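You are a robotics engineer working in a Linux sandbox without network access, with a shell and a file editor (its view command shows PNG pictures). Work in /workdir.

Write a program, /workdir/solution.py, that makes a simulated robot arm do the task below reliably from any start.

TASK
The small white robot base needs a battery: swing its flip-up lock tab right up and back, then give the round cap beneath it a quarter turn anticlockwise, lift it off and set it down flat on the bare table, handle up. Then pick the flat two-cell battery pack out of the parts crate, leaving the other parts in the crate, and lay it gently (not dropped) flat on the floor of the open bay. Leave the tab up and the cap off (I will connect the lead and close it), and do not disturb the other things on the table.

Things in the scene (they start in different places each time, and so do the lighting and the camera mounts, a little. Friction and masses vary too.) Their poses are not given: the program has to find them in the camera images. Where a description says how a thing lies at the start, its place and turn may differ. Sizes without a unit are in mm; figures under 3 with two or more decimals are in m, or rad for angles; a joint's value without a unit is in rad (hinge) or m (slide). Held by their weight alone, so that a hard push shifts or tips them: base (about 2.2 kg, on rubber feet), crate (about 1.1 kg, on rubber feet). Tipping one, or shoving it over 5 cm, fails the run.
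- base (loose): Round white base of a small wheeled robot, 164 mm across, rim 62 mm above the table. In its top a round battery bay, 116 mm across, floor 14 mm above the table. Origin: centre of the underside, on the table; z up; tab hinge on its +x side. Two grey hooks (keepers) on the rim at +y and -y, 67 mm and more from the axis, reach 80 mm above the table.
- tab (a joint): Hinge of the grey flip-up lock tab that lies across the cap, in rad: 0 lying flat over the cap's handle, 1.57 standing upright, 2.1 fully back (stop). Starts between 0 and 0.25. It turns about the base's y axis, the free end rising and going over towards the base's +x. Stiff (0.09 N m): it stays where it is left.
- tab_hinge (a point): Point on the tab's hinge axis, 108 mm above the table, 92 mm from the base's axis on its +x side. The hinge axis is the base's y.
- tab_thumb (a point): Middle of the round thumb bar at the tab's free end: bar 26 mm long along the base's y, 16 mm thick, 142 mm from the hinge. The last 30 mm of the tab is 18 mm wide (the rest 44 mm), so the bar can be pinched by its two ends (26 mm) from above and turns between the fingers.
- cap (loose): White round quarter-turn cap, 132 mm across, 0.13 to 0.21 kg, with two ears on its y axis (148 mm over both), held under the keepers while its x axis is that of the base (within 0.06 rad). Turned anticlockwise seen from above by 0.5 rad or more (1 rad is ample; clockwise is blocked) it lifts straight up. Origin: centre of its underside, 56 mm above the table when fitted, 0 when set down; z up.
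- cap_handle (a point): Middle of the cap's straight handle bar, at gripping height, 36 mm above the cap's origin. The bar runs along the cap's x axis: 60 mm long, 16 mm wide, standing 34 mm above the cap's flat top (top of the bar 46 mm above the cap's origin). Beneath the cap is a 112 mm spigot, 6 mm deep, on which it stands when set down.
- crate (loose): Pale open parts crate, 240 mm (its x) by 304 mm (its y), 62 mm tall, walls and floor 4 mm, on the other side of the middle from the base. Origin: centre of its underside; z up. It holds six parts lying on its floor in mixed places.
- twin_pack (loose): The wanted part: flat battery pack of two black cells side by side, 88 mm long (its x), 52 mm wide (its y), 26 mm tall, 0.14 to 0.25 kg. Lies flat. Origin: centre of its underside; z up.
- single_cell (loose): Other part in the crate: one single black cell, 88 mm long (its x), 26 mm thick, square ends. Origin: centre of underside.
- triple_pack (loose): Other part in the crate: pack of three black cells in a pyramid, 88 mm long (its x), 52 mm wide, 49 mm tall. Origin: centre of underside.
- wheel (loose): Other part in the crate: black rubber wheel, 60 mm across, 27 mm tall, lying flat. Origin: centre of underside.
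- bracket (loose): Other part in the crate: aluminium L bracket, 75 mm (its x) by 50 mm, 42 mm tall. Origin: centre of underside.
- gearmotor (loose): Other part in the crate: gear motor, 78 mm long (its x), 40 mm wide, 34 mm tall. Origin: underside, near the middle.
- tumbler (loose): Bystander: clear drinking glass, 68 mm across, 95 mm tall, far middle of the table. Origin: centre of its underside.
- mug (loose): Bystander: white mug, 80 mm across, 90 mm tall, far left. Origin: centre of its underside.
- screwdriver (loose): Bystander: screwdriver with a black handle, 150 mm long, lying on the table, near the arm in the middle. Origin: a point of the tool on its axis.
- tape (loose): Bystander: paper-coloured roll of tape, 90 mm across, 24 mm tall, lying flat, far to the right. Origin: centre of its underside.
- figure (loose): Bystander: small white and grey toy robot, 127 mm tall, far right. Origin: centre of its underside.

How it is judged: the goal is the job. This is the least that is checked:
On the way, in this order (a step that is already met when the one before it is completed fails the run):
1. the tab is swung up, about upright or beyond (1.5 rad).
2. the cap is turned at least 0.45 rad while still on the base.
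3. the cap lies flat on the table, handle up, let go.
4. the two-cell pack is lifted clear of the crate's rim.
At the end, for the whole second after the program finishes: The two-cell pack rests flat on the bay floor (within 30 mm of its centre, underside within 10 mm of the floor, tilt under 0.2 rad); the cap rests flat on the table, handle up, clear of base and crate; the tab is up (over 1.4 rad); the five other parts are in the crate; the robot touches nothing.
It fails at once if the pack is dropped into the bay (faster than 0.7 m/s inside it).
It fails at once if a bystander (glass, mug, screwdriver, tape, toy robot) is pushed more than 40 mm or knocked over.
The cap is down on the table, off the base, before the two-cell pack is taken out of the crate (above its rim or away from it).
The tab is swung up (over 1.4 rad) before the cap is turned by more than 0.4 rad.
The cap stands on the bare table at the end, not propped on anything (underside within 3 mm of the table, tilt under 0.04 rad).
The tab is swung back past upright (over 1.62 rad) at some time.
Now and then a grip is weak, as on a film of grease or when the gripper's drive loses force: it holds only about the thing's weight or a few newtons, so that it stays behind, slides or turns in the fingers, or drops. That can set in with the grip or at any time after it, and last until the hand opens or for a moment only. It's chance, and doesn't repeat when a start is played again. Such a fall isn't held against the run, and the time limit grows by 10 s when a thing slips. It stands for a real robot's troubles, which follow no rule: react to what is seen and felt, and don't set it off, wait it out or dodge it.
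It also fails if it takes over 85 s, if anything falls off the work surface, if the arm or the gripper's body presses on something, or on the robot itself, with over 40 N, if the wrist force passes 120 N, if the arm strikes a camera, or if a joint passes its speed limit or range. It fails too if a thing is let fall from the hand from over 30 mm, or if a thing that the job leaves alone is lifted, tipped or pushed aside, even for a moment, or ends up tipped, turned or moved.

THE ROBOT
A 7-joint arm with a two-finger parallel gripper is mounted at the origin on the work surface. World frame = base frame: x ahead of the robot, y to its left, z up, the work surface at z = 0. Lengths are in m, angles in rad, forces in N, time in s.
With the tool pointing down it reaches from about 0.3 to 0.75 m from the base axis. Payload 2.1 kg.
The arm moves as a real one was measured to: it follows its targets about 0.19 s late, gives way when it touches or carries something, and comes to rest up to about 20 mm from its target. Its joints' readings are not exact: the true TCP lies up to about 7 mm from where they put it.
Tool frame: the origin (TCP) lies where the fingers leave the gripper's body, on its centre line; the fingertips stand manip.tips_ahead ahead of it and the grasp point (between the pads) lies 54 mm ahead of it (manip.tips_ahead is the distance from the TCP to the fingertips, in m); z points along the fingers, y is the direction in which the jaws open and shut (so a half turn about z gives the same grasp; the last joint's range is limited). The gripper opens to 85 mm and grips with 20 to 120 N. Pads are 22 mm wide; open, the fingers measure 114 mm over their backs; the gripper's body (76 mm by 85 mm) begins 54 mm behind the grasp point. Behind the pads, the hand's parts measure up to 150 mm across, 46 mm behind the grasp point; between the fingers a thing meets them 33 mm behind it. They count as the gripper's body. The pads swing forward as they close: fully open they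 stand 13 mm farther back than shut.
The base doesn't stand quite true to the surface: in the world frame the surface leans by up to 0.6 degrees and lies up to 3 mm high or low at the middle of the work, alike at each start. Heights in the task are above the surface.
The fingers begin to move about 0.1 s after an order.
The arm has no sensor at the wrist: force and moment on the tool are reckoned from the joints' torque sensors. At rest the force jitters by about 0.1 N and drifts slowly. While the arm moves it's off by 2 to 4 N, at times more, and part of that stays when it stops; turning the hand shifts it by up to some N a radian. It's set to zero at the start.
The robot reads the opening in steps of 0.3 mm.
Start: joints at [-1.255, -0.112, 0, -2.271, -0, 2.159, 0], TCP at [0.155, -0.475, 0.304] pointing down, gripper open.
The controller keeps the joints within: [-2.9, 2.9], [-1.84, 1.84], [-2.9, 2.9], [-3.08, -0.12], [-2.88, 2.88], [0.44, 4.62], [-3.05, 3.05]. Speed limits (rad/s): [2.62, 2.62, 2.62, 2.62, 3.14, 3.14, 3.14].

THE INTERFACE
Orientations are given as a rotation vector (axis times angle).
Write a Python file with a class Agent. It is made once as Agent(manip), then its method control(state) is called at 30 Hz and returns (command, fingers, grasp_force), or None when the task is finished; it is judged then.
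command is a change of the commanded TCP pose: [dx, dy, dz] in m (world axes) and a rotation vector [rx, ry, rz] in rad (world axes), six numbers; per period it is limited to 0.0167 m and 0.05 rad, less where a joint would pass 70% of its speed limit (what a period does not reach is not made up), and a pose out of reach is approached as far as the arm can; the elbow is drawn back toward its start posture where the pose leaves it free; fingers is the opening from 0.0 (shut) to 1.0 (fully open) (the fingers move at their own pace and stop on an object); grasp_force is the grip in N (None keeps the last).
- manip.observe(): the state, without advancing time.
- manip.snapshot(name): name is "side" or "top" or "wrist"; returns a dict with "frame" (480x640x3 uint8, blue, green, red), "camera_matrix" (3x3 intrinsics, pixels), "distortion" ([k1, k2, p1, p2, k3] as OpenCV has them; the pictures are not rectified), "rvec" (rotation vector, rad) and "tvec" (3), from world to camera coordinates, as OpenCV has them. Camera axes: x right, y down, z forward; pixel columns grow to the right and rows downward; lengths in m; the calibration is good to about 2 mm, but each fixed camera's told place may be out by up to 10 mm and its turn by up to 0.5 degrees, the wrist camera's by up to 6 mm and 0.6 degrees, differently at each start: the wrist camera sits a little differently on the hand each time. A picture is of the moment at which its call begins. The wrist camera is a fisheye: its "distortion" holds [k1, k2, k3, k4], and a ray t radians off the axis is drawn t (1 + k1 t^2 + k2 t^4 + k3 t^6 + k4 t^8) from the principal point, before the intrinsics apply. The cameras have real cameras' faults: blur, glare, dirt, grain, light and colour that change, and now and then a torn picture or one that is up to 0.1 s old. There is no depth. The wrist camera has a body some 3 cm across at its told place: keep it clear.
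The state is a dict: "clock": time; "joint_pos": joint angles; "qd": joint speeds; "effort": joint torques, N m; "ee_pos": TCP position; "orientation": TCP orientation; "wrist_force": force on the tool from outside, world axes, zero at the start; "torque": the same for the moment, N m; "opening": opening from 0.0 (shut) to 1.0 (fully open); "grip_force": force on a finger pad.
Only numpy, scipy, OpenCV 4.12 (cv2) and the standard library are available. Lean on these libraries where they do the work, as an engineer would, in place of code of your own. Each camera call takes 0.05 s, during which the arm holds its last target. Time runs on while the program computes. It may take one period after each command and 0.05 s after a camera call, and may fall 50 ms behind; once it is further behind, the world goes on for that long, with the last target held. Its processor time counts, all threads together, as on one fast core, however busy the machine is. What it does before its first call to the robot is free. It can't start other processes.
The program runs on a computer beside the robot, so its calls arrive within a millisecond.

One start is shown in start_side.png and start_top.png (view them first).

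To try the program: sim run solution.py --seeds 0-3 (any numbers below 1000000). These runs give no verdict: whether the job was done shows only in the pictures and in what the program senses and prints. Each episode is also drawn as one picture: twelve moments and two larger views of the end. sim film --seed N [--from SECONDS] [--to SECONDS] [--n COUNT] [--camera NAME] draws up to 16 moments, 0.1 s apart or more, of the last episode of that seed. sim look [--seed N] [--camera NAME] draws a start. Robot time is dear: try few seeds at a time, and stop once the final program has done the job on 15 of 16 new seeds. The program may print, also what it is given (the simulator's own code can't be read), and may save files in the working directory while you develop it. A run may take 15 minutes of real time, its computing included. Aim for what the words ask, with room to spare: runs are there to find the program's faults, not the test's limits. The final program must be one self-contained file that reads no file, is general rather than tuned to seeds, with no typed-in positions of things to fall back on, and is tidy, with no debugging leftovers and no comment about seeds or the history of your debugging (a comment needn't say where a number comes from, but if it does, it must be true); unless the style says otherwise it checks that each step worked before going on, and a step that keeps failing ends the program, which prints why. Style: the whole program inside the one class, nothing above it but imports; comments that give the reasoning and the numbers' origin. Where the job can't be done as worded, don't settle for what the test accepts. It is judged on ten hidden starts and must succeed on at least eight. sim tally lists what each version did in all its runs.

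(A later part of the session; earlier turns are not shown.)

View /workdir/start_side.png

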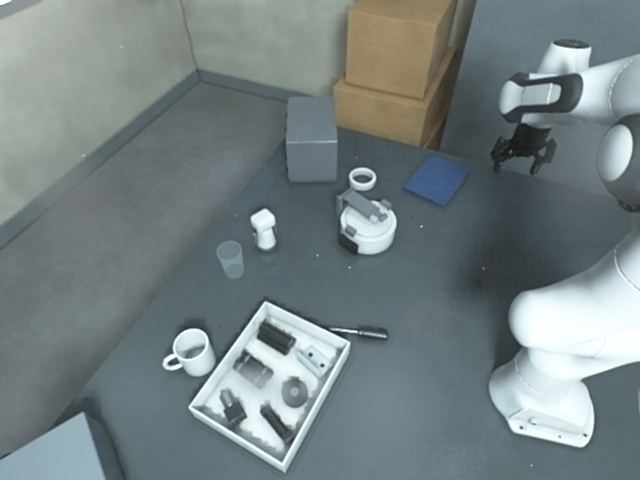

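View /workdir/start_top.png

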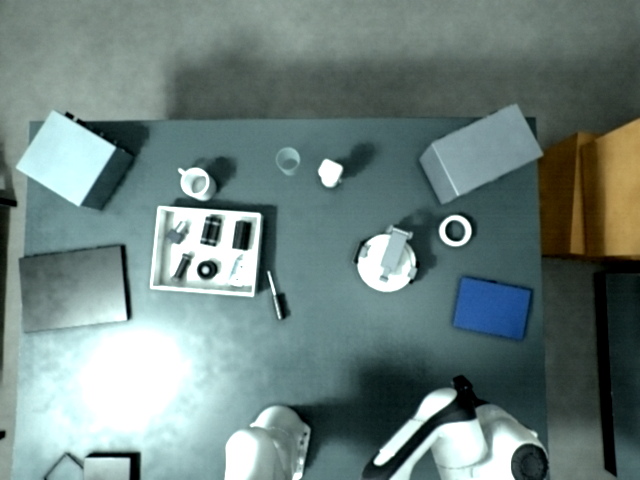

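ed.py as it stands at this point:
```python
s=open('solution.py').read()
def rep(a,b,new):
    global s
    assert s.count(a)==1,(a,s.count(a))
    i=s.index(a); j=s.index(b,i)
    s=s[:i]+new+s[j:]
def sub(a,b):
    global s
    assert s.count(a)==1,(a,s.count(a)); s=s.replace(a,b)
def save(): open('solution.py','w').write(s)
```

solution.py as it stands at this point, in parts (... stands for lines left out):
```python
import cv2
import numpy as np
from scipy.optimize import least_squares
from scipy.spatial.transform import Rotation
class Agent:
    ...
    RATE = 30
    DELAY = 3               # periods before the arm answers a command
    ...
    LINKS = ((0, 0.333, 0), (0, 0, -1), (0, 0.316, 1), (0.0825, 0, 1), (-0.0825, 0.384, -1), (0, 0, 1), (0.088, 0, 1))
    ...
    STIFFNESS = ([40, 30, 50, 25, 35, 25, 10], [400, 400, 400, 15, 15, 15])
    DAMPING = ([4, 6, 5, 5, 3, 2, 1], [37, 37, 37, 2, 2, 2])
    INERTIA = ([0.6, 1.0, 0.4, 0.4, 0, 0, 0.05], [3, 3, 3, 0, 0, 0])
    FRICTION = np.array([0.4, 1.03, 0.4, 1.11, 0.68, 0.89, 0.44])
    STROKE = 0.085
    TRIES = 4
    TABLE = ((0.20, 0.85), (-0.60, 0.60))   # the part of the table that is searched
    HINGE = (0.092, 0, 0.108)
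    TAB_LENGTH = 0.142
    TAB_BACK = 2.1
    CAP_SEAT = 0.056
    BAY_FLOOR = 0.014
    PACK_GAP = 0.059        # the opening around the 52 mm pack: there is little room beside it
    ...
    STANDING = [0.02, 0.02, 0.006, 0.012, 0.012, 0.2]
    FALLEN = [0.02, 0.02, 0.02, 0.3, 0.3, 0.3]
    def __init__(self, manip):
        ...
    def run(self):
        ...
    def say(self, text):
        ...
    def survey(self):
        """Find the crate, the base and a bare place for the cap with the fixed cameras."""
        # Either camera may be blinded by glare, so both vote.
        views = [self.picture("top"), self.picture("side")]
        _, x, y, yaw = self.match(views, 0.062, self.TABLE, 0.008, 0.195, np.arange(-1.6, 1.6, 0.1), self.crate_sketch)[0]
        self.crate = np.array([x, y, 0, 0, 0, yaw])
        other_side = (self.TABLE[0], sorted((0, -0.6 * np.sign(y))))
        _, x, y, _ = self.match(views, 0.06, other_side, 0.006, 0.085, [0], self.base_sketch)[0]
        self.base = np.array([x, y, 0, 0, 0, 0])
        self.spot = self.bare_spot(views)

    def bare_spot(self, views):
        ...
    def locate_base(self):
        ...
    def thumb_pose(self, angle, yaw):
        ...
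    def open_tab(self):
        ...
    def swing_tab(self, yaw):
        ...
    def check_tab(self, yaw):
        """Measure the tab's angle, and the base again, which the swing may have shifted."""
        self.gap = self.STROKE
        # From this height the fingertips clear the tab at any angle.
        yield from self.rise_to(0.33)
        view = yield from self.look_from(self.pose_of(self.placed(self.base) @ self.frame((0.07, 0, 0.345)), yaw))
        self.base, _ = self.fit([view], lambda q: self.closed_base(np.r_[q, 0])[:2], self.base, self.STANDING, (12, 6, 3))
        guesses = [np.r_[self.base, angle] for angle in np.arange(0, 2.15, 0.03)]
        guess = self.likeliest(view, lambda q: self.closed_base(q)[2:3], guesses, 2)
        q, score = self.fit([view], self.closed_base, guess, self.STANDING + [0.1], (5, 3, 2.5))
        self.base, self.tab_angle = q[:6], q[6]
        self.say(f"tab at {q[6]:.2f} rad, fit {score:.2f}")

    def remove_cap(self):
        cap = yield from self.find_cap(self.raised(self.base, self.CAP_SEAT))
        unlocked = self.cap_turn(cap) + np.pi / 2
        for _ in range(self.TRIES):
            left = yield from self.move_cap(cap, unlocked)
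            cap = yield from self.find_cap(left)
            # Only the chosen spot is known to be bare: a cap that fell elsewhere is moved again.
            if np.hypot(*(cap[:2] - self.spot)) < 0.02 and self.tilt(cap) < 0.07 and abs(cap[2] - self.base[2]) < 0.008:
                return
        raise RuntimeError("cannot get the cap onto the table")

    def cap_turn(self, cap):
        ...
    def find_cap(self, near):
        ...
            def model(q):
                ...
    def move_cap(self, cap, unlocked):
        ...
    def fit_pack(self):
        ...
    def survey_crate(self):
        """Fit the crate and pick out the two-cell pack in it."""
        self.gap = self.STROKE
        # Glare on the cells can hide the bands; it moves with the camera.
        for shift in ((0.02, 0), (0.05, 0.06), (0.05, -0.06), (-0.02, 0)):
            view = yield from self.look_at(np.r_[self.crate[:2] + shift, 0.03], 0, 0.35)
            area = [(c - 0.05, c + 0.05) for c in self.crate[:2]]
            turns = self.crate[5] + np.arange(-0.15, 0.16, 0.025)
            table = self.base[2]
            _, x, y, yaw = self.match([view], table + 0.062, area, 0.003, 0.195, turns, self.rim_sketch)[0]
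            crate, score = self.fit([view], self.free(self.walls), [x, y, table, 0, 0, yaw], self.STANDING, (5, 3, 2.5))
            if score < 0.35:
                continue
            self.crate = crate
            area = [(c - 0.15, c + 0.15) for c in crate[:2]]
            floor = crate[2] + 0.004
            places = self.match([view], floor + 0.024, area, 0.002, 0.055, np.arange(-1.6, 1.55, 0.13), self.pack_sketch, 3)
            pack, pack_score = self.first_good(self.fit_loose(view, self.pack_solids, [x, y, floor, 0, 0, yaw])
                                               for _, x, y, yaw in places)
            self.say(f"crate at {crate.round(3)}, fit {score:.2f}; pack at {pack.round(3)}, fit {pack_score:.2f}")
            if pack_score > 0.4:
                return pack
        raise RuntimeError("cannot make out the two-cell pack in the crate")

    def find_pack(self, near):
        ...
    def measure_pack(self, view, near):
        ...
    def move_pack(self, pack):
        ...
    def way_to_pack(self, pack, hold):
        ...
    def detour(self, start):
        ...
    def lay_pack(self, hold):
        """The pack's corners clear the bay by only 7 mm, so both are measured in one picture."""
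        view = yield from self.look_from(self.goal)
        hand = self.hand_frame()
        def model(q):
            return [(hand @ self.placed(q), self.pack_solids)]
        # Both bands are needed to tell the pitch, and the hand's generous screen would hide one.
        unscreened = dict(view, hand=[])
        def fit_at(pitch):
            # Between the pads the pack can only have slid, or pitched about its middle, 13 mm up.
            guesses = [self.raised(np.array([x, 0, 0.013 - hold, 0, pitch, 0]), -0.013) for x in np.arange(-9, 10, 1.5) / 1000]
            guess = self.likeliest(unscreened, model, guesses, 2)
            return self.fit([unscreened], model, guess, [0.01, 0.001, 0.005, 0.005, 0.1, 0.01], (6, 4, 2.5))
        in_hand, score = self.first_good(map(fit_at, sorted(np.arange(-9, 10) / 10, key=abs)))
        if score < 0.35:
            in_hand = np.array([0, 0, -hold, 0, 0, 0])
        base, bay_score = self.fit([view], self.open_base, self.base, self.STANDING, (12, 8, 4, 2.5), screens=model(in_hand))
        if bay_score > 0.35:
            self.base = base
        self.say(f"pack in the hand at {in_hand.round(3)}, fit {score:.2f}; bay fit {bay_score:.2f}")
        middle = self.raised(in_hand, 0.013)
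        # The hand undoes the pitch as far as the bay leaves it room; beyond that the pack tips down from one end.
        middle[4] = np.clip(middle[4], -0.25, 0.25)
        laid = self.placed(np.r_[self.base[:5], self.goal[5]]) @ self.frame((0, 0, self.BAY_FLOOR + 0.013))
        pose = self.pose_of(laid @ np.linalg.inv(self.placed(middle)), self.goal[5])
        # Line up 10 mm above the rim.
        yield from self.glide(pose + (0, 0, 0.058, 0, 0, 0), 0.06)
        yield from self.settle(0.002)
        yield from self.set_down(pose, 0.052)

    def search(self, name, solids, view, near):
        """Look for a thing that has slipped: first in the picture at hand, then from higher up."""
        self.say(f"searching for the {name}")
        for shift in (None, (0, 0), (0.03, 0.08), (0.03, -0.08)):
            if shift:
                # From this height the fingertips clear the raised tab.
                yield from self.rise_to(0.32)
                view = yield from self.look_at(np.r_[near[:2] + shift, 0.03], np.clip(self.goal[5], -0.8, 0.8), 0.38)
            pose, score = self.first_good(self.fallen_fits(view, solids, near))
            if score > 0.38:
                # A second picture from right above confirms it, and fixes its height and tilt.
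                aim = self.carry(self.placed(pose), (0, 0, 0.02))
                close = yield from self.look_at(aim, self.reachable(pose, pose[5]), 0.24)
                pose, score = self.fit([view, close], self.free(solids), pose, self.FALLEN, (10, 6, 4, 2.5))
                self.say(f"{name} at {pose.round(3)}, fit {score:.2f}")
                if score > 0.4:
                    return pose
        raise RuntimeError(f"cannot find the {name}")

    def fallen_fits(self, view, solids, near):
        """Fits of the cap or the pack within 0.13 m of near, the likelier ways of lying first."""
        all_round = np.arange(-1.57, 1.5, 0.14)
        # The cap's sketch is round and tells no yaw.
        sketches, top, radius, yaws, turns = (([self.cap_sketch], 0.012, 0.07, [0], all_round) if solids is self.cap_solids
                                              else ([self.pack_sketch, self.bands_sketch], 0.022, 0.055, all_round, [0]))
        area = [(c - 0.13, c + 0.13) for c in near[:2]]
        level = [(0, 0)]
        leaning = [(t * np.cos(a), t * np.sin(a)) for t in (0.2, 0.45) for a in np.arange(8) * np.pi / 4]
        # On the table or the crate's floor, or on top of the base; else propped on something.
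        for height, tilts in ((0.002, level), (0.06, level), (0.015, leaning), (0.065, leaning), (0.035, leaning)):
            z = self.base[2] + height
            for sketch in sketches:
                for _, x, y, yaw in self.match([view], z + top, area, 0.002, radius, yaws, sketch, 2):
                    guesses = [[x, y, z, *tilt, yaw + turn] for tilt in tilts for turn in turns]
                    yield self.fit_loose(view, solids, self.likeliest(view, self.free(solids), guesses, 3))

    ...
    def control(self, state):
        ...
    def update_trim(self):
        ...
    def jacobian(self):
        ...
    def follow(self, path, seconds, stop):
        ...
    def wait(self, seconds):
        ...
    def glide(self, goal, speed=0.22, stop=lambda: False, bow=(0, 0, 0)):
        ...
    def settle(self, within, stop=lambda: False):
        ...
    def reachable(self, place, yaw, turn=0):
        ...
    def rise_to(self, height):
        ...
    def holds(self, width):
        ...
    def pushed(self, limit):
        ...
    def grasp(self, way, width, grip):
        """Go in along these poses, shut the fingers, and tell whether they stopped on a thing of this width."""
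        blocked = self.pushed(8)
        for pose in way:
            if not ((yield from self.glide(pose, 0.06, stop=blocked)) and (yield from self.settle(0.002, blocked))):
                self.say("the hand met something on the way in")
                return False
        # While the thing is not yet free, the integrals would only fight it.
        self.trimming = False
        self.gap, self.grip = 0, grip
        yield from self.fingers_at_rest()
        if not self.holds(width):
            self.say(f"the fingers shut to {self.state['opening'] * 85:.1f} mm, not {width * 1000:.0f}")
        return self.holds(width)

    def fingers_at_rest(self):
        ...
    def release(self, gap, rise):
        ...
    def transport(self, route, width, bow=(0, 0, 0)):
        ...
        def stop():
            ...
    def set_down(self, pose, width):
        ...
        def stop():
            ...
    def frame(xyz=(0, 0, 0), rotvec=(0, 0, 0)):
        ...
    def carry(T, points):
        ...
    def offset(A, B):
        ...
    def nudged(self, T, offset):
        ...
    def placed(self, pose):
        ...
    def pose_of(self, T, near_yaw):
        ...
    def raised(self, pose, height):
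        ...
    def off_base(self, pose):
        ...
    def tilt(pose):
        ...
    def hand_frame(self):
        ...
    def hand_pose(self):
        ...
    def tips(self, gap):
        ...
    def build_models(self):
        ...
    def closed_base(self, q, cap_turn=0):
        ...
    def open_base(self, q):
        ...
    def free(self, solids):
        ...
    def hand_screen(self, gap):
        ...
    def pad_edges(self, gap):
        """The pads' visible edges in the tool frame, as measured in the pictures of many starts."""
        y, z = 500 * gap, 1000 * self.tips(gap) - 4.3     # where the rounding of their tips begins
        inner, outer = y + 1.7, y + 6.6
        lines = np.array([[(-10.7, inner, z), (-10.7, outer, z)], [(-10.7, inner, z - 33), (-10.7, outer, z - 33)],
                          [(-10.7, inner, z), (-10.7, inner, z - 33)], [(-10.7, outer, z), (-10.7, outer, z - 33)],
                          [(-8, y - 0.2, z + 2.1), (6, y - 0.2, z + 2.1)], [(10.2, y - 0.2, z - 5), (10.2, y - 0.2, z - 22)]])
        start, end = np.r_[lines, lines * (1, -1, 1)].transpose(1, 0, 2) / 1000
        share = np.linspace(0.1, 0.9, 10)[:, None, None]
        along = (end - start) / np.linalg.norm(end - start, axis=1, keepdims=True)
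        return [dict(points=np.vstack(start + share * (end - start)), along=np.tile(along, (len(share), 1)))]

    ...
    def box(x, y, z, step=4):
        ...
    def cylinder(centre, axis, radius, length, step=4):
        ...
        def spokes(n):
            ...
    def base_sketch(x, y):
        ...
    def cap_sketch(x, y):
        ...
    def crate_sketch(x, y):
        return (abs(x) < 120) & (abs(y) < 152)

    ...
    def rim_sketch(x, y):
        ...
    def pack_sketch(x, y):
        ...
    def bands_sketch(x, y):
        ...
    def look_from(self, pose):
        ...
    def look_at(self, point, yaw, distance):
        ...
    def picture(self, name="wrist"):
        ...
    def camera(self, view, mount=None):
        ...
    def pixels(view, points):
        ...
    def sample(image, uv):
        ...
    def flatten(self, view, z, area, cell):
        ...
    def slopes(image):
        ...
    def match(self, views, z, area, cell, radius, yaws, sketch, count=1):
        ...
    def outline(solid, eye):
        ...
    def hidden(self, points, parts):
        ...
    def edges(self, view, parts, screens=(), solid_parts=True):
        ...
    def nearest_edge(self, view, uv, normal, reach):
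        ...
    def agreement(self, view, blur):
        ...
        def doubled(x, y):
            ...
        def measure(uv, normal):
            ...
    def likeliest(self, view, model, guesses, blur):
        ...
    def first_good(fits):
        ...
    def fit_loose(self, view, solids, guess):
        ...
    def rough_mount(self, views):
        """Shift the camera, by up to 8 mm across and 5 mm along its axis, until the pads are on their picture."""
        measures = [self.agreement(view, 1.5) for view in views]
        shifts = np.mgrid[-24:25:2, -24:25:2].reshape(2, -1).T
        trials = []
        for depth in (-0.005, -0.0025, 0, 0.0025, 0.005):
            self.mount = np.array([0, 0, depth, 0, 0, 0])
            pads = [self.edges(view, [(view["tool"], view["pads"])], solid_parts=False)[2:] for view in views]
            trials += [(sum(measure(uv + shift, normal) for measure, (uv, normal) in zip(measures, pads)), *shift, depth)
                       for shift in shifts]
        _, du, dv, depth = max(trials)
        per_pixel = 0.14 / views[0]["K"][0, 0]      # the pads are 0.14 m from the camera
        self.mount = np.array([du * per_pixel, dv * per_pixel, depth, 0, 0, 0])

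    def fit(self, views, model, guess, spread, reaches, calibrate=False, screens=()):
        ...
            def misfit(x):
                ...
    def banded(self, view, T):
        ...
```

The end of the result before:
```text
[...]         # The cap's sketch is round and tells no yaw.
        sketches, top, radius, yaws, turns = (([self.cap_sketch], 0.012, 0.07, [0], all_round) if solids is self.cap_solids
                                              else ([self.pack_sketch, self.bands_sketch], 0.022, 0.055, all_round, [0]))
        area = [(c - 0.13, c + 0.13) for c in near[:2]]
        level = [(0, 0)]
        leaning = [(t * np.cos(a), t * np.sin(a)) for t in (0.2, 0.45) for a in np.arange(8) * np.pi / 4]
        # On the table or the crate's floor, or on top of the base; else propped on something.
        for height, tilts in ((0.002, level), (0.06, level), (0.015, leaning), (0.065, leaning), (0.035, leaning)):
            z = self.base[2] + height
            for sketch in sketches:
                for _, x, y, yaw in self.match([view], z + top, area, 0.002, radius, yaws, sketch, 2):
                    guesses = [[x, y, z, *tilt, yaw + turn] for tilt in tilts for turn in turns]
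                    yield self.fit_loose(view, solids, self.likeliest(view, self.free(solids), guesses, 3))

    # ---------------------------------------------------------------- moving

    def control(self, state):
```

```bash
cd /workdir && cat > e6.py <<'E'
from ed import *
rep('        """Look for a thing that has slipped: first','            if score > 0.38:','''        """Look for a thing that has slipped: in the picture at hand, then from higher up, back along its way."""
        self.say(f"searching for the {name}")
        for attempt, back in enumerate((0, 0, 1, 0.65, 0.3)):
            place = near[:2] + back * (self.taken_at - near[:2])
            if attempt:
                # From this height the fingertips clear the raised tab. Changing sides moves any glare.
                yield from self.rise_to(0.32)
                aim = np.r_[place + (0, 0.04 * (-1) ** attempt), 0.03]
                view = yield from self.look_at(aim, np.clip(self.goal[5], -0.8, 0.8), 0.38)
            pose, score = self.first_good(self.fallen_fits(view, solids, place))
''')
sub('''        self.gap, self.grip = 0, grip
''','''        self.gap, self.grip, self.taken_at = 0, grip, self.goal[:2]
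''')
rep('        # The cap\'s sketch is round and tells no yaw.','        area = [(c - 0.13','''        if solids is self.cap_solids:
            # The cap's sketch is round: its yaw has to be tried out on the edges.
            sketches, top, radius, yaws, turns = [self.cap_sketch], 0.012, 0.07, [0], all_round
        else:
            sketches, top, radius, yaws, turns = [self.pack_sketch, self.bands_sketch], 0.022, 0.055, all_round, [0]
''')
sub('''        _, x, y, yaw = self.match(views, 0.062, self.TABLE, 0.008, 0.195, np.arange(-1.6, 1.6, 0.1), self.crate_sketch)[0]
''','''        turns = np.arange(-1.6, 1.6, 0.1)
        _, x, y, yaw = self.match(views, 0.062, self.TABLE, 0.008, 0.195, turns, self.crate_sketch)[0]
''')
sub('''        self.base, _ = self.fit([view], lambda q: self.closed_base(np.r_[q, 0])[:2], self.base, self.STANDING, (12, 6, 3))
''','''        self.base, _ = self.fit([view], lambda q: self.open_base(q)[:2], self.base, self.STANDING, (12, 6, 3))
''')
sub('''            if np.hypot(*(cap[:2] - self.spot)) < 0.02 and self.tilt(cap) < 0.07 and abs(cap[2] - self.base[2]) < 0.008:
''','''            on_spot = np.hypot(*(cap[:2] - self.spot)) < 0.02
            if on_spot and self.tilt(cap) < 0.07 and abs(cap[2] - self.base[2]) < 0.008:
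''')
sub('''            places = self.match([view], floor + 0.024, area, 0.002, 0.055, np.arange(-1.6, 1.55, 0.13), self.pack_sketch, 3)
''','''            turns = np.arange(-1.6, 1.55, 0.13)
            places = self.match([view], floor + 0.024, area, 0.002, 0.055, turns, self.pack_sketch, 3)
''')
sub('''            guesses = [self.raised(np.array([x, 0, 0.013 - hold, 0, pitch, 0]), -0.013) for x in np.arange(-9, 10, 1.5) / 1000]
''','''            guesses = [self.raised(np.array([x, 0, 0.013 - hold, 0, pitch, 0]), -0.013)
                       for x in np.arange(-9, 10, 1.5) / 1000]
''')
sub('''self.STANDING, (12, 8, 4, 2.5), screens=model(in_hand))''','''self.STANDING, (12, 8, 4, 2.5),
                                   screens=model(in_hand))''')
rep('        lines = np.array([[(-10.7','        start, end = np.r_[lines','''        lines = np.array([[(-10.7, inner, z), (-10.7, outer, z)],
                          [(-10.7, inner, z - 33), (-10.7, outer, z - 33)],
                          [(-10.7, inner, z), (-10.7, inner, z - 33)],
                          [(-10.7, outer, z), (-10.7, outer, z - 33)],
                          [(-8, y - 0.2, z + 2.1), (6, y - 0.2, z + 2.1)],
                          [(10.2, y - 0.2, z - 5), (10.2, y - 0.2, z - 22)]])
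''')
sub('''            trials += [(sum(measure(uv + shift, normal) for measure, (uv, normal) in zip(measures, pads)), *shift, depth)
                       for shift in shifts]
''','''            for shift in shifts:
                score = sum(measure(uv + shift, normal) for measure, (uv, normal) in zip(measures, pads))
                trials.append((score, *shift, depth))
''')
save()
E
python3 e6.py && python3 -c "import solution" && awk 'length>120' solution.py; sim run solution.py --seeds 100-103 | tee f1; sim tally | tail -5
```

```text
seed 100: ran (49.14 s, 1.26 s of it while the program computed)
  peaks (forces smoothed over 0.04 s; joint_speed as a share of its limit): {'wrist_N': 11.36, 'joint_speed': 0.43}
  printed:
      7.9 s  base at [ 0.516  0.303  0.003 -0.    -0.    -0.485  0.073], fit 0.68
     17.8 s  tab at 2.06 rad, fit 0.66
     19.0 s  cap on the base, turned 0.04 rad, fit 0.63
     23.5 s  turned the cap by 1.57 rad
     27.4 s  set down [ 2.   0.9 -3.6] mm from the plan
     29.4 s  cap at [ 0.318  0.246  0.005 -0.013 -0.003  0.398], fit 0.74
     32.7 s  crate at [ 0.521 -0.203  0.004 -0.002  0.004  0.055], fit 0.75; pack at [ 0.586 -0.296  0.002  0.002 -0.003  0.054], fit 0.79
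     34.6 s  pack at [ 0.588 -0.294  0.005 -0.    -0.001  0.057], fit 0.71
     34.6 s  sliding the pack 10 mm away from the wall
     43.2 s  pack in the hand at [ 0.001 -0.    -0.076 -0.    -0.01  -0.   ], fit 0.62; bay fit 0.67
     45.8 s  set down [-0.4 -0.8  1.1] mm from the plan
     47.8 s  pack at [0.517 0.301 0.019 0.    0.002 0.297], fit 0.74
     47.8 s  done: tab up, cap on the table, pack in the bay
seed 101: ran (42.82 s, 0.87 s of it while the program computed)
  peaks (forces smoothed over 0.04 s; joint_speed as a share of its limit): {'wrist_N': 10.67, 'joint_speed': 0.55}
  printed:
      5.6 s  base at [ 0.507 -0.243  0.001  0.    -0.     0.072  0.074], fit 0.72
     15.0 s  tab at 2.07 rad, fit 0.65
     16.4 s  cap on the base, turned -0.01 rad, fit 0.70
     21.2 s  turned the cap by 1.57 rad
     25.1 s  set down [ 2.  -1.8 -1.8] mm from the plan
     27.2 s  cap at [ 0.313 -0.195  0.003 -0.024  0.003  0.9  ], fit 0.71
     30.0 s  crate at [ 0.524  0.209  0.003  0.    -0.004 -1.619], fit 0.38; pack at [ 0.502  0.239  0.005 -0.001 -0.    -0.13 ], fit 0.80
     31.4 s  pack at [ 0.503  0.239  0.006 -0.002 -0.006 -0.132], fit 0.74
     37.4 s  pack in the hand at [-0.001 -0.    -0.073  0.    -0.01   0.008], fit 0.54; bay fit 0.71
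     39.6 s  set down [0.3 0.1 1.2] mm from the plan
     41.5 s  pack at [ 0.509 -0.241  0.014 -0.002 -0.002 -0.712], fit 0.70
     41.5 s  done: tab up, cap on the table, pack in the bay
seed 102: ran (49.18 s, 1.93 s of it while the program computed)
  peaks (forces smoothed over 0.04 s; joint_speed as a share of its limit): {'wrist_N': 8.68, 'joint_speed': 0.43}
  printed:
      8.8 s  base at [ 0.538  0.283  0.003 -0.001 -0.005 -0.227  0.081], fit 0.65
     18.6 s  tab at 2.06 rad, fit 0.62
     20.0 s  cap on the base, turned 0.02 rad, fit 0.57
     24.7 s  turned the cap by 1.57 rad
     28.4 s  set down [-0.1 -0.1 -3. ] mm from the plan
     30.4 s  cap at [ 0.348  0.228  0.004  0.018 -0.018  0.673], fit 0.70
     33.9 s  crate at [ 0.569 -0.228  0.004  0.001  0.003 -0.011], fit 0.71; pack at [ 0.514 -0.226  0.004  0.    -0.001 -0.204], fit 0.79
     35.4 s  pack at [ 0.516 -0.227  0.004 -0.    -0.004 -0.201], fit 0.73
     42.6 s  pack in the hand at [ 0.001 -0.    -0.073  0.    -0.009 -0.004], fit 0.55; bay fit 0.69
     46.0 s  set down [-1.1 -1.6  1.7] mm from the plan
     47.9 s  pack at [0.537 0.281 0.018 0.001 0.    0.555], fit 0.62
     47.9 s  done: tab up, cap on the table, pack in the bay
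seed 103: ran (47.41 s, 1.23 s of it while the program computed)
  peaks (forces smoothed over 0.04 s; joint_speed as a share of its limit): {'wrist_N': 8.22, 'joint_speed': 0.58}
  printed:
      6.1 s  base at [ 0.549 -0.307  0.001  0.001 -0.001  0.337  0.132], fit 0.70
     15.8 s  tab at 2.05 rad, fit 0.66
     17.1 s  cap on the base, turned 0.05 rad, fit 0.67
     21.4 s  turned the cap by 1.57 rad
     25.0 s  set down [-0.  -1.1  2.4] mm from the plan
     27.2 s  cap at [ 0.358 -0.231  0.003 -0.022  0.015  1.241], fit 0.70
     30.5 s  crate at [ 0.514  0.206  0.005  0.001 -0.001  0.008], fit 0.75; pack at [ 0.457  0.106  0.005  0.002 -0.    -0.244], fit 0.83
     32.3 s  pack at [ 0.461  0.107  0.006  0.    -0.001 -0.237], fit 0.71
     32.3 s  sliding the pack 15 mm away from the wall
     40.7 s  pack in the hand at [ 0.003 -0.    -0.074  0.    -0.015  0.005], fit 0.61; bay fit 0.71
     44.2 s  set down [0.2 0.9 1.6] mm from the plan
     46.1 s  pack at [ 0.551 -0.304  0.014 -0.004 -0.007 -0.454], fit 0.68
     46.1 s  done: tab up, cap on the table, pack in the bay
seed 100 drawn, picture: /workdir/pics/film_61_100.png
seed 101 drawn, picture: /workdir/pics/film_61_101.png
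seed 102 drawn, picture: /workdir/pics/film_61_102.png
seed 103 drawn, picture: /workdir/pics/film_61_103.png
4 run
version 14, dev.py: 4 runs, on seeds 4-7; peak wrist force 11 N, highest fall 0 mm, largest shift of a thing to be left alone 0 mm
version 15, dev.py: 4 runs, on seeds 4-7; peak wrist force 10 N, highest fall 64 mm, largest shift of a thing to be left alone 0 mm
version 16, dev.py: 3 runs, on seeds 5-7; peak wrist force 12 N, highest fall 63 mm, largest shift of a thing to be left alone 0 mm
version 17, dev.py: 1 runs, on seeds 5; peak wrist force 10 N, highest fall 2 mm, largest shift of a thing to be left alone 0 mm
version 18, solution.py as it stands: 4 runs, on seeds 100-103; peak wrist force 11 N, highest fall 0 mm, largest shift of a thing to be left alone 0 mm
```

View /workdir/pics/film_61_101.png

```bash
cd /workdir && cat survey.py grab.py | head -60; ls d/*.pk | wc -l; sim look --help 2>&1 | head
```

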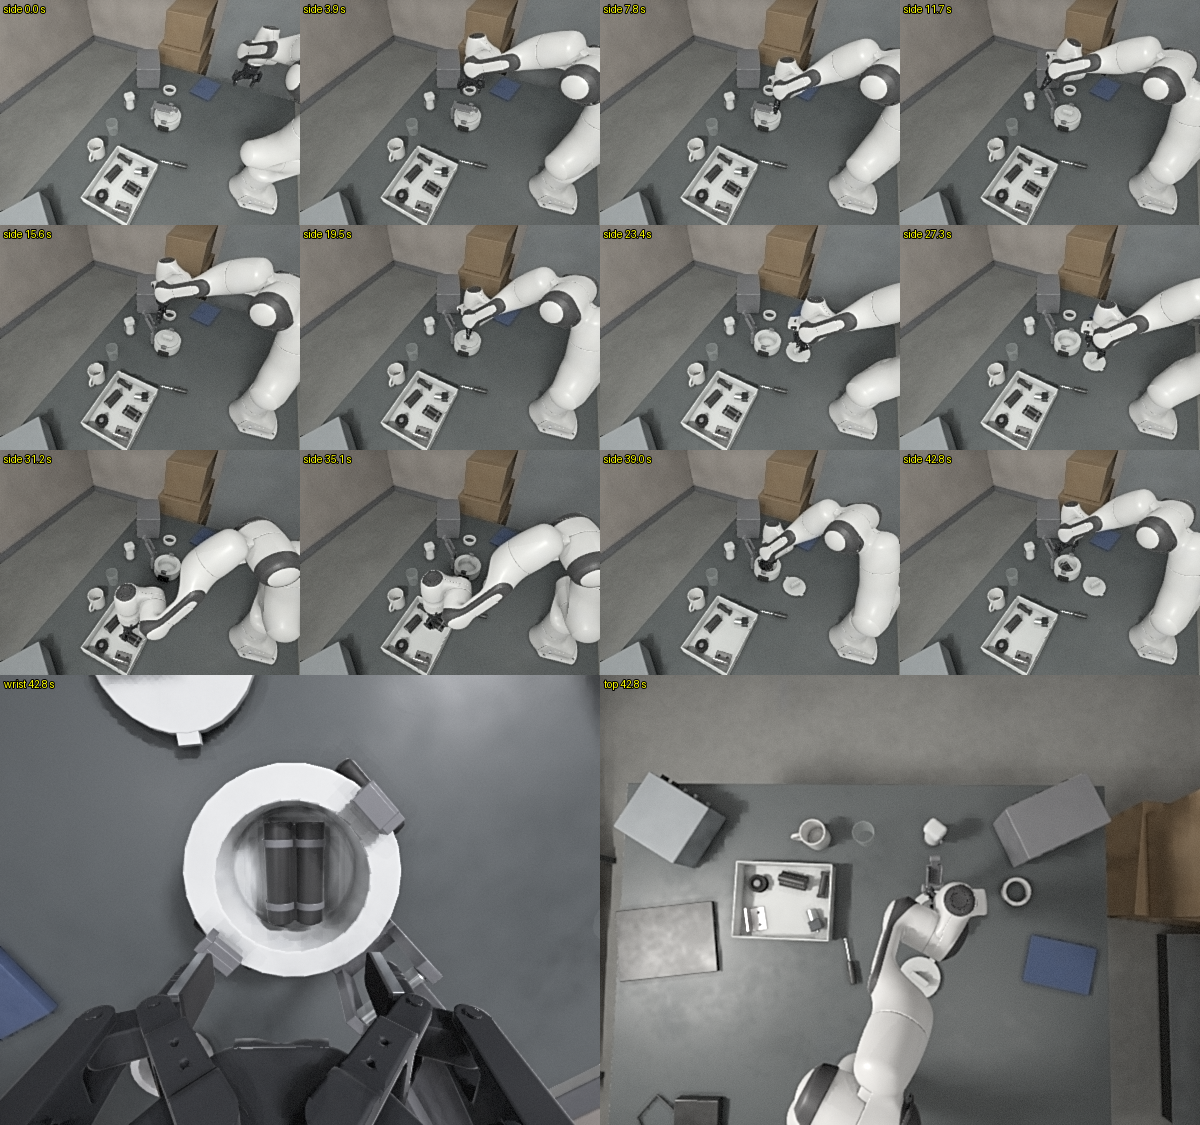

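```text
import numpy as np, cv2, pickle, time, os
from scipy.spatial.transform import Rotation as R
def down(yaw): return R.from_euler('z',yaw)*R.from_euler('x',np.pi)
class Agent:
    def __init__(s,m):
        s.m=m; s.st=m.observe(); s.p=s.st['ee_pos'].copy(); s.r=R.from_rotvec(s.st['orientation']); s.g=s.run(); s.shots=[]; s.log=[]; s.f=1.0
    def snap(s,n):
        d=s.m.snapshot(n); d['st']=s.m.observe(); d['name']=n; s.shots.append(d)
    def move(s,p,r,T,wait=.7):
        p0,r0=s.p.copy(),s.r; w=(r*r0.inv()).as_rotvec(); n=int(T*30)
        for i in range(1,n+1+int(wait*30)):
            u=min(i/n,1); u=u*u*(3-2*u)
            q=p0+u*(np.array(p)-p0); rr=R.from_rotvec(w*u)*r0
            c=np.r_[q-s.p,(rr*s.r.inv()).as_rotvec()]; s.p=q; s.r=rr
            s.log.append((q,rr.as_rotvec(),s.st))
            yield c
    def run(s):
        s.snap('top'); s.snap('side'); s.snap('wrist')
        yield from s.move([.5,-.24,.30],down(0),2); s.snap('wrist')
        yield from s.move([.5,-.24,.24],down(0),.6); s.snap('wrist')
        yield from s.move([.5,-.24,.24],down(-1.57),1.8); s.snap('wrist')
        yield from s.move([.5,.26,.30],down(0),2.2); s.snap('wrist')
        yield from s.move([.5,.26,.24],down(0),.6); s.snap('wrist')
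        s.f=0.0
        yield from s.move([.5,.26,.24],down(1.57),1.8); s.snap('wrist')
        k=len([f for f in os.listdir('d') if f.startswith('sv')])
        pickle.dump((s.shots,s.log),open(f'd/sv{time.time():.0f}_{os.getpid()}.pk','wb')); print(os.getpid())
    def control(s,st):
        s.st=st
        c=next(s.g,None)
        return None if c is None else (c,s.f,40)
import pickle,os
class Agent:
    def __init__(s,m):
        sh=[m.snapshot(n) for n in ('top','top','top','side','side','side')]
        pickle.dump(sh,open(f'd/g{os.getpid()}.pk','wb')); print(os.getpid())
    def control(s,st): return None
81
usage: sim look [-h] [--seed SEED] [--camera CAMERA]

options:
  -h, --help       show this help message and exit
  --seed SEED
  --camera CAMERA
```

```bash
cd /workdir && sim run grab.py --seeds 101 | head -5; cat > t10.py <<'E'
import glob,pickle,cv2,numpy as np,time,os
from solution import Agent
np.set_printoptions(precision=3,suppress=True,linewidth=200)
A=Agent.__new__(Agent); A.build_models(); A.mount=np.zeros(6)
class M:
    def snapshot(s,n): return s.q.pop(0)
    def observe(s): return {}
A.manip=M()
band=lambda x,y:abs(np.maximum(abs(x)-116,abs(y)-148))<6
for f in sorted(glob.glob('d/g*.pk'),key=os.path.getmtime):
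    A.manip.q=pickle.load(open(f,'rb')); v=[A.picture('top'),A.picture('side')]
    out=[]
    for sk,step,cell in ((A.crate_sketch,.1,.008),(A.crate_sketch,.05,.008),(band,.1,.008),(band,.05,.008)):
        t=time.time()
        a=A.match(v,.062,A.TABLE,cell,.195,np.arange(-.8,.8,step),sk,2); b=A.match(v,.062,A.TABLE,cell,.195,np.arange(.8,2.4,step),sk)[0]
        out.append(f"{a[0][0]:.2f} ({a[0][1]:.3f} {a[0][2]:.3f} {a[0][3]:.2f}) {max(a[1][0],b[0]):.2f}")
    _,x,y,_=a[0]
    bs=A.match(v,.06,(A.TABLE[0], sorted((0, -0.6 * np.sign(y)))),.006,.085,[0],A.base_sketch,2)
    print(f[2:],' | '.join(out),'base',np.round(bs[0][:3],3),round(bs[1][0],2),round(time.time()-t,2))
E
python3 t10.py
```

```text
seed 101: ran (1.6 s)
  peaks (forces smoothed over 0.04 s; joint_speed as a share of its limit): {'wrist_N': 0.05, 'joint_speed': 0.0}
  printed:
    26211
1 run
g3734.pk 0.49 (0.528 -0.208 -0.10) 0.39 | 0.49 (0.528 -0.208 -0.10) 0.39 | 0.36 (0.528 -0.200 -0.10) 0.22 | 0.36 (0.528 -0.200 -0.10) 0.25 base [0.66  0.506 0.282] 0.28 1.71
g3735.pk 0.51 (0.520 -0.112 0.10) 0.42 | 0.54 (0.520 -0.112 0.05) 0.42 | 0.39 (0.520 -0.112 -0.00) 0.26 | 0.39 (0.520 -0.112 0.00) 0.26 base [0.525 0.512 0.354] 0.33 1.78
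g3740.pk 0.48 (0.536 0.176 -0.10) 0.42 | 0.49 (0.536 0.176 -0.05) 0.42 | 0.49 (0.536 0.176 -0.10) 0.25 | 0.50 (0.536 0.176 -0.05) 0.28 base [ 0.666  0.536 -0.324] 0.33 1.43
g3738.pk 0.48 (0.576 0.208 -0.00) 0.31 | 0.50 (0.576 0.208 -0.05) 0.31 | 0.33 (0.576 0.208 -0.00) 0.26 | 0.34 (0.576 0.304 -0.05) 0.31 base [ 0.607  0.56  -0.312] 0.21 1.41
g4832.pk 0.58 (0.496 -0.160 -0.10) 0.43 | 0.59 (0.488 -0.160 -0.05) 0.43 | 0.42 (0.496 -0.152 -0.00) 0.26 | 0.42 (0.496 -0.152 0.00) 0.26 base [0.618 0.518 0.342] 0.3 1.33
g4835.pk 0.50 (0.568 0.240 -0.10) 0.33 | 0.50 (0.568 0.240 -0.10) 0.34 | 0.50 (0.568 0.240 -0.10) 0.26 | 0.50 (0.568 0.240 -0.10) 0.27 base [ 0.692  0.518 -0.282] 0.29 1.23
g4838.pk 0.44 (0.552 -0.152 -0.10) 0.41 | 0.48 (0.552 -0.152 -0.05) 0.41 | 0.52 (0.552 -0.144 -0.00) 0.29 | 0.52 (0.552 -0.144 -0.05) 0.30 base [0.664 0.524 0.336] 0.31 1.44
g4841.pk 0.47 (0.536 0.248 0.10) 0.43 | 0.49 (0.536 0.248 0.05) 0.43 | 0.43 (0.536 0.248 0.10) 0.28 | 0.45 (0.536 0.248 0.05) 0.28 base [ 0.638  0.518 -0.264] 0.36 1.45
g5940.pk 0.51 (0.496 -0.312 -0.10) 0.45 | 0.57 (0.496 -0.312 -0.05) 0.46 | 0.49 (0.496 -0.312 -0.00) 0.28 | 0.49 (0.496 -0.312 0.00) 0.28 base [0.684 0.458 0.216] 0.28 1.2
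g6036.pk 0.34 (0.520 0.152 0.10) 0.34 | 0.34 (0.520 0.152 0.10) 0.34 | 0.30 (0.520 0.152 0.10) 0.23 | 0.30 (0.520 0.152 0.10) 0.23 base [ 0.53   0.512 -0.336] 0.33 1.44
g6090.pk 0.55 (0.480 -0.256 0.10) 0.37 | 0.55 (0.480 -0.256 0.10) 0.37 | 0.30 (0.480 -0.232 0.10) 0.24 | 0.30 (0.480 -0.232 0.10) 0.24 base [0.598 0.506 0.252] 0.29 1.16
g6093.pk 0.42 (0.544 -0.232 -0.10) 0.37 | 0.42 (0.544 -0.232 -0.05) 0.37 | 0.30 (0.552 -0.224 -0.10) 0.23 | 0.30 (0.552 -0.224 -0.10) 0.24 base [0.459 0.548 0.252] 0.25 1.13
g7002.pk 0.54 (0.528 0.272 -0.10) 0.46 | 0.55 (0.528 0.272 -0.05) 0.47 | 0.56 (0.528 0.272 -0.10) 0.26 | 0.56 (0.528 0.272 -0.05) 0.29 base [ 0.686  0.53  -0.264] 0.26 1.37
g7066.pk 0.47 (0.496 0.168 -0.10) 0.39 | 0.48 (0.496 0.168 -0.05) 0.39 | 0.42 (0.496 0.168 -0.10) 0.25 | 0.42 (0.496 0.168 -0.10) 0.25 base [ 0.645  0.44  -0.336] 0.25 1.22
g7342.pk 0.40 (0.584 0.176 0.10) 0.43 | 0.44 (0.584 0.168 0.05) 0.43 | 0.49 (0.584 0.176 0.10) 0.31 | 0.53 (0.584 0.176 0.05) 0.31 base [ 0.645  0.566 -0.324] 0.28 1.12
g7376.pk 0.49 (0.448 -0.312 -0.10) 0.41 | 0.53 (0.448 -0.312 -0.05) 0.41 | 0.45 (0.448 -0.312 -0.00) 0.31 | 0.45 (0.448 -0.312 0.00) 0.32 base [0.713 0.452 0.216] 0.36 1.19
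g26211.pk 0.39 (0.552 0.240 -0.10) 0.41 | 0.44 (0.552 0.240 -0.05) 0.43 | 0.45 (0.552 0.240 -0.00) 0.29 | 0.45 (0.552 0.240 -0.05) 0.29 base [ 0.671  0.506 -0.24 ] 0.33 1.28
```

```bash
cd /workdir && python3 - <<'E'
s=open('t10.py').read()
s=s.replace("((A.crate_sketch,.1,.008),(A.crate_sketch,.05,.008),(band,.1,.008),(band,.05,.008))","((mix(.5),.07,.008),(mix(.3),.07,.008),(mix(.5),.07,.006),(mix(.5,8),.07,.006))")
s=s.replace("for f in sorted","mix=lambda k,w=12:(lambda x,y:np.select([np.maximum(abs(x)-120,abs(y)-152)>2,np.maximum(abs(x)-120,abs(y)-152)>2-w],[0,1],k))\nfor f in sorted")
open('t10.py','w').write(s)
E
python3 t10.py
```

```text
g3734.pk 0.52 (0.528 -0.200 -0.10) 0.31 | 0.46 (0.528 -0.200 -0.10) 0.25 | 0.53 (0.530 -0.204 -0.10) 0.31 | 0.54 (0.530 -0.204 -0.10) 0.33 base [0.66  0.506 0.282] 0.28 1.34
g3735.pk 0.59 (0.520 -0.112 0.04) 0.35 | 0.51 (0.520 -0.112 0.04) 0.30 | 0.52 (0.524 -0.114 0.04) 0.32 | 0.54 (0.524 -0.114 0.04) 0.35 base [0.525 0.512 0.354] 0.33 1.22
g3740.pk 0.63 (0.536 0.176 -0.03) 0.36 | 0.58 (0.536 0.176 -0.03) 0.31 | 0.61 (0.536 0.174 -0.10) 0.34 | 0.61 (0.536 0.174 -0.03) 0.36 base [ 0.666  0.536 -0.324] 0.33 1.06
g3738.pk 0.49 (0.576 0.208 -0.03) 0.31 | 0.42 (0.576 0.208 -0.03) 0.30 | 0.43 (0.578 0.210 -0.03) 0.31 | 0.45 (0.572 0.210 -0.03) 0.34 base [ 0.607  0.56  -0.312] 0.21 1.14
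g4832.pk 0.63 (0.496 -0.152 -0.03) 0.35 | 0.54 (0.496 -0.152 -0.03) 0.30 | 0.59 (0.494 -0.156 -0.03) 0.33 | 0.61 (0.494 -0.156 -0.03) 0.34 base [0.618 0.518 0.342] 0.3 1.18
g4835.pk 0.64 (0.568 0.240 -0.10) 0.33 | 0.59 (0.568 0.240 -0.10) 0.30 | 0.67 (0.572 0.240 -0.10) 0.32 | 0.67 (0.572 0.240 -0.10) 0.33 base [ 0.692  0.518 -0.282] 0.29 1.22
g4838.pk 0.64 (0.552 -0.152 -0.03) 0.35 | 0.60 (0.552 -0.152 -0.03) 0.31 | 0.61 (0.554 -0.156 -0.03) 0.33 | 0.62 (0.554 -0.156 -0.03) 0.34 base [0.664 0.524 0.336] 0.31 1.29
g4841.pk 0.58 (0.536 0.248 0.04) 0.35 | 0.52 (0.536 0.248 0.04) 0.31 | 0.55 (0.536 0.246 0.04) 0.33 | 0.57 (0.536 0.246 0.04) 0.35 base [ 0.638  0.518 -0.264] 0.36 1.13
g5940.pk 0.68 (0.496 -0.312 -0.03) 0.37 | 0.60 (0.496 -0.312 -0.03) 0.33 | 0.66 (0.494 -0.312 -0.03) 0.36 | 0.69 (0.494 -0.312 -0.03) 0.38 base [0.684 0.458 0.216] 0.28 1.18
g6036.pk 0.40 (0.520 0.152 0.11) 0.25 | 0.36 (0.520 0.152 0.11) 0.21 | 0.37 (0.512 0.156 0.11) 0.22 | 0.37 (0.518 0.156 0.11) 0.25 base [ 0.53   0.512 -0.336] 0.33 1.31
g6090.pk 0.48 (0.472 -0.248 0.04) 0.31 | 0.40 (0.472 -0.240 0.04) 0.28 | 0.44 (0.476 -0.252 0.04) 0.29 | 0.46 (0.476 -0.252 0.04) 0.31 base [0.598 0.506 0.252] 0.29 1.13
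g6093.pk 0.43 (0.552 -0.224 -0.10) 0.29 | 0.37 (0.552 -0.224 -0.10) 0.24 | 0.36 (0.554 -0.228 -0.10) 0.26 | 0.38 (0.548 -0.228 -0.03) 0.29 base [0.459 0.548 0.252] 0.25 1.13
g7002.pk 0.70 (0.528 0.272 -0.10) 0.34 | 0.64 (0.528 0.272 -0.10) 0.30 | 0.70 (0.524 0.270 -0.10) 0.32 | 0.71 (0.524 0.270 -0.10) 0.35 base [ 0.686  0.53  -0.264] 0.26 1.09
g7066.pk 0.56 (0.496 0.168 -0.10) 0.31 | 0.51 (0.496 0.168 -0.10) 0.29 | 0.53 (0.500 0.162 -0.10) 0.28 | 0.54 (0.500 0.162 -0.10) 0.29 base [ 0.645  0.44  -0.336] 0.25 1.14
g7342.pk 0.61 (0.584 0.176 0.04) 0.33 | 0.58 (0.584 0.176 0.04) 0.32 | 0.64 (0.578 0.174 0.04) 0.31 | 0.65 (0.578 0.174 0.04) 0.32 base [ 0.645  0.566 -0.324] 0.28 1.25
g7376.pk 0.62 (0.448 -0.312 -0.03) 0.38 | 0.55 (0.448 -0.312 -0.03) 0.34 | 0.60 (0.446 -0.312 -0.03) 0.37 | 0.62 (0.446 -0.318 -0.03) 0.38 base [0.713 0.452 0.216] 0.36 1.14
g26211.pk 0.57 (0.552 0.240 -0.03) 0.37 | 0.52 (0.552 0.240 -0.03) 0.33 | 0.60 (0.554 0.240 -0.03) 0.37 | 0.63 (0.554 0.240 -0.03) 0.38 base [ 0.671  0.506 -0.24 ] 0.33 1.11
```

```bash
cd /workdir && cat > e7.py <<'E'
from ed import *
sub('''        return (abs(x) < 120) & (abs(y) < 152)
''','''        """A bright rim round a mixed inside."""
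        outside = np.maximum(abs(x) - 120, abs(y) - 152)
        return np.select([outside > 2, outside > -10], [0, 1], 0.5)
''')
sub('turns = np.arange(-1.6, 1.6, 0.1)','turns = np.arange(-1.57, 1.57, 0.07)')
sub('''            turns = self.crate[5] + np.arange(-0.15, 0.16, 0.025)
''','''            # From afar the crate's long and short sides are easily mistaken for each other.
            turns = self.crate[5] + np.add.outer([0, np.pi / 2], np.arange(-0.15, 0.16, 0.025)).ravel()
''')
sub('''            if score < 0.35:
                continue''','''            if score < 0.45:
                continue''')
save()
E
python3 e7.py && sim run solution.py --seeds 104-107 | tee f2; sim tally | tail -2
```

```text
seed 104: ran (48.5 s, 1.85 s of it while the program computed)
  peaks (forces smoothed over 0.04 s; joint_speed as a share of its limit): {'wrist_N': 10.99, 'joint_speed': 0.44}
  printed:
      6.9 s  base at [ 0.487  0.225  0.003 -0.002 -0.005 -0.4    0.225], fit 0.68
     16.4 s  tab at 2.07 rad, fit 0.65
     17.6 s  cap on the base, turned 0.05 rad, fit 0.68
     22.9 s  turned the cap by 1.57 rad
     26.5 s  set down [-1.5  1.5 -1. ] mm from the plan
     28.7 s  cap at [ 0.273  0.205  0.004  0.014 -0.014  0.523], fit 0.70
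     32.1 s  crate at [ 0.448 -0.278  0.003 -0.     0.004 -0.042], fit 0.80; pack at [ 0.511 -0.186  0.003  0.    -0.001 -0.173], fit 0.73
     34.3 s  pack at [ 0.511 -0.185  0.005  0.001 -0.    -0.172], fit 0.67
     34.3 s  sliding the pack 12 mm away from the wall
     43.1 s  pack in the hand at [-0.001 -0.    -0.074  0.    -0.007  0.004], fit 0.60; bay fit 0.72
     45.1 s  set down [-1.7 -0.8  1.1] mm from the plan
     47.2 s  pack at [0.484 0.225 0.019 0.001 0.001 0.386], fit 0.74
     47.2 s  done: tab up, cap on the table, pack in the bay
seed 105: ran (62.05 s, 2.1 s of it while the program computed)
  peaks (forces smoothed over 0.04 s; joint_speed as a share of its limit): {'wrist_N': 9.73, 'joint_speed': 0.46}
  printed:
      9.3 s  base at [ 0.519  0.33   0.005  0.001 -0.004 -0.019  0.092], fit 0.68
     19.1 s  tab at 2.03 rad, fit 0.63
     20.5 s  cap on the base, turned 0.02 rad, fit 0.60
     25.7 s  turned the cap by 1.57 rad
     29.6 s  set down [ 1.8  1.5 -0.8] mm from the plan
     31.6 s  cap at [ 0.324  0.269  0.005  0.017 -0.014  0.87 ], fit 0.70
     35.1 s  crate at [ 0.496 -0.211  0.004  0.001  0.003 -0.015], fit 0.76; pack at [ 0.554 -0.308  0.003  0.002 -0.002 -0.018], fit 0.83
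     37.0 s  pack at [ 0.557 -0.306  0.004 -0.    -0.002 -0.017], fit 0.73
     37.0 s  sliding the pack 10 mm away from the wall
     41.7 s  the load slipped
     44.0 s  pack at [ 0.558 -0.297  0.005 -0.    -0.001 -0.014], fit 0.79
     45.4 s  pack at [ 0.559 -0.298  0.004 -0.    -0.002 -0.015], fit 0.75
     45.4 s  sliding the pack 1 mm away from the wall
     55.7 s  pack in the hand at [-0.001 -0.    -0.075 -0.    -0.01   0.007], fit 0.65; bay fit 0.73
     58.4 s  set down [-0.1 -1.   0.5] mm from the plan
     60.8 s  pack at [0.519 0.328 0.019 0.001 0.    0.763], fit 0.72
     60.8 s  done: tab up, cap on the table, pack in the bay
seed 106: ran (47.03 s, 2.04 s of it while the program computed)
  peaks (forces smoothed over 0.04 s; joint_speed as a share of its limit): {'wrist_N': 8.4, 'joint_speed': 0.5}
  printed:
      6.5 s  base at [ 0.569 -0.281  0.001 -0.004 -0.001 -0.06   0.032], fit 0.72
     16.2 s  tab at 2.05 rad, fit 0.64
     17.4 s  cap on the base, turned -0.01 rad, fit 0.66
     22.6 s  turned the cap by 1.57 rad
     26.5 s  set down [ 1.6 -1.5 -0.2] mm from the plan
     28.4 s  cap at [ 0.365 -0.226  0.003 -0.004  0.031  0.79 ], fit 0.71
     31.7 s  crate at [ 0.575  0.221  0.005  0.003 -0.004 -0.087], fit 0.73; pack at [ 0.631  0.22   0.006 -0.    -0.003 -0.144], fit 0.74
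     33.6 s  pack at [ 0.63   0.221  0.008  0.    -0.007 -0.14 ], fit 0.74
     40.5 s  pack in the hand at [ 0.001 -0.    -0.075  0.    -0.014  0.004], fit 0.61; bay fit 0.67
     43.7 s  set down [-0.8  1.1  1.8] mm from the plan
     45.7 s  pack at [ 0.57  -0.279  0.014 -0.002 -0.002 -0.857], fit 0.72
     45.7 s  done: tab up, cap on the table, pack in the bay
seed 107: ran (50.38 s, 1.79 s of it while the program computed)
  peaks (forces smoothed over 0.04 s; joint_speed as a share of its limit): {'wrist_N': 8.77, 'joint_speed': 0.51}
  printed:
      7.5 s  base at [ 0.442  0.2    0.003  0.004 -0.005  0.21   0.219], fit 0.69
     16.6 s  tab at 2.07 rad, fit 0.63
     18.0 s  cap on the base, turned -0.00 rad, fit 0.65
     22.9 s  turned the cap by 1.57 rad
     26.6 s  set down [-1.6  1.9 -0.6] mm from the plan
     28.7 s  cap at [ 0.244  0.242  0.004  0.015 -0.024  1.052], fit 0.70
     32.6 s  crate at [ 0.426 -0.324  0.003 -0.002  0.006  0.073], fit 0.77; pack at [ 0.494 -0.418  0.001  0.001 -0.003 -0.032], fit 0.82
     34.4 s  pack at [ 0.496 -0.415  0.004 -0.    -0.003 -0.027], fit 0.71
     34.4 s  sliding the pack 13 mm away from the wall
     44.3 s  pack in the hand at [ 0.001 -0.    -0.074 -0.    -0.022  0.007], fit 0.63; bay fit 0.71
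     47.2 s  set down [-1.1 -0.3  1.3] mm from the plan
     49.1 s  pack at [ 0.444  0.201  0.016 -0.003 -0.005 -0.582], fit 0.71
     49.1 s  done: tab up, cap on the table, pack in the bay
seed 104 drawn, picture: /workdir/pics/film_66_104.png
seed 105 drawn, picture: /workdir/pics/film_66_105.png
seed 106 drawn, picture: /workdir/pics/film_66_106.png
seed 107 drawn, picture: /workdir/pics/film_66_107.png
4 run
version 18, solution.py: 4 runs, on seeds 100-103; peak wrist force 11 N, highest fall 0 mm, largest shift of a thing to be left alone 0 mm
version 19, solution.py as it stands: 4 runs, on seeds 104-107; peak wrist force 11 N, highest fall 0 mm, largest shift of a thing to be left alone 0 mm
```

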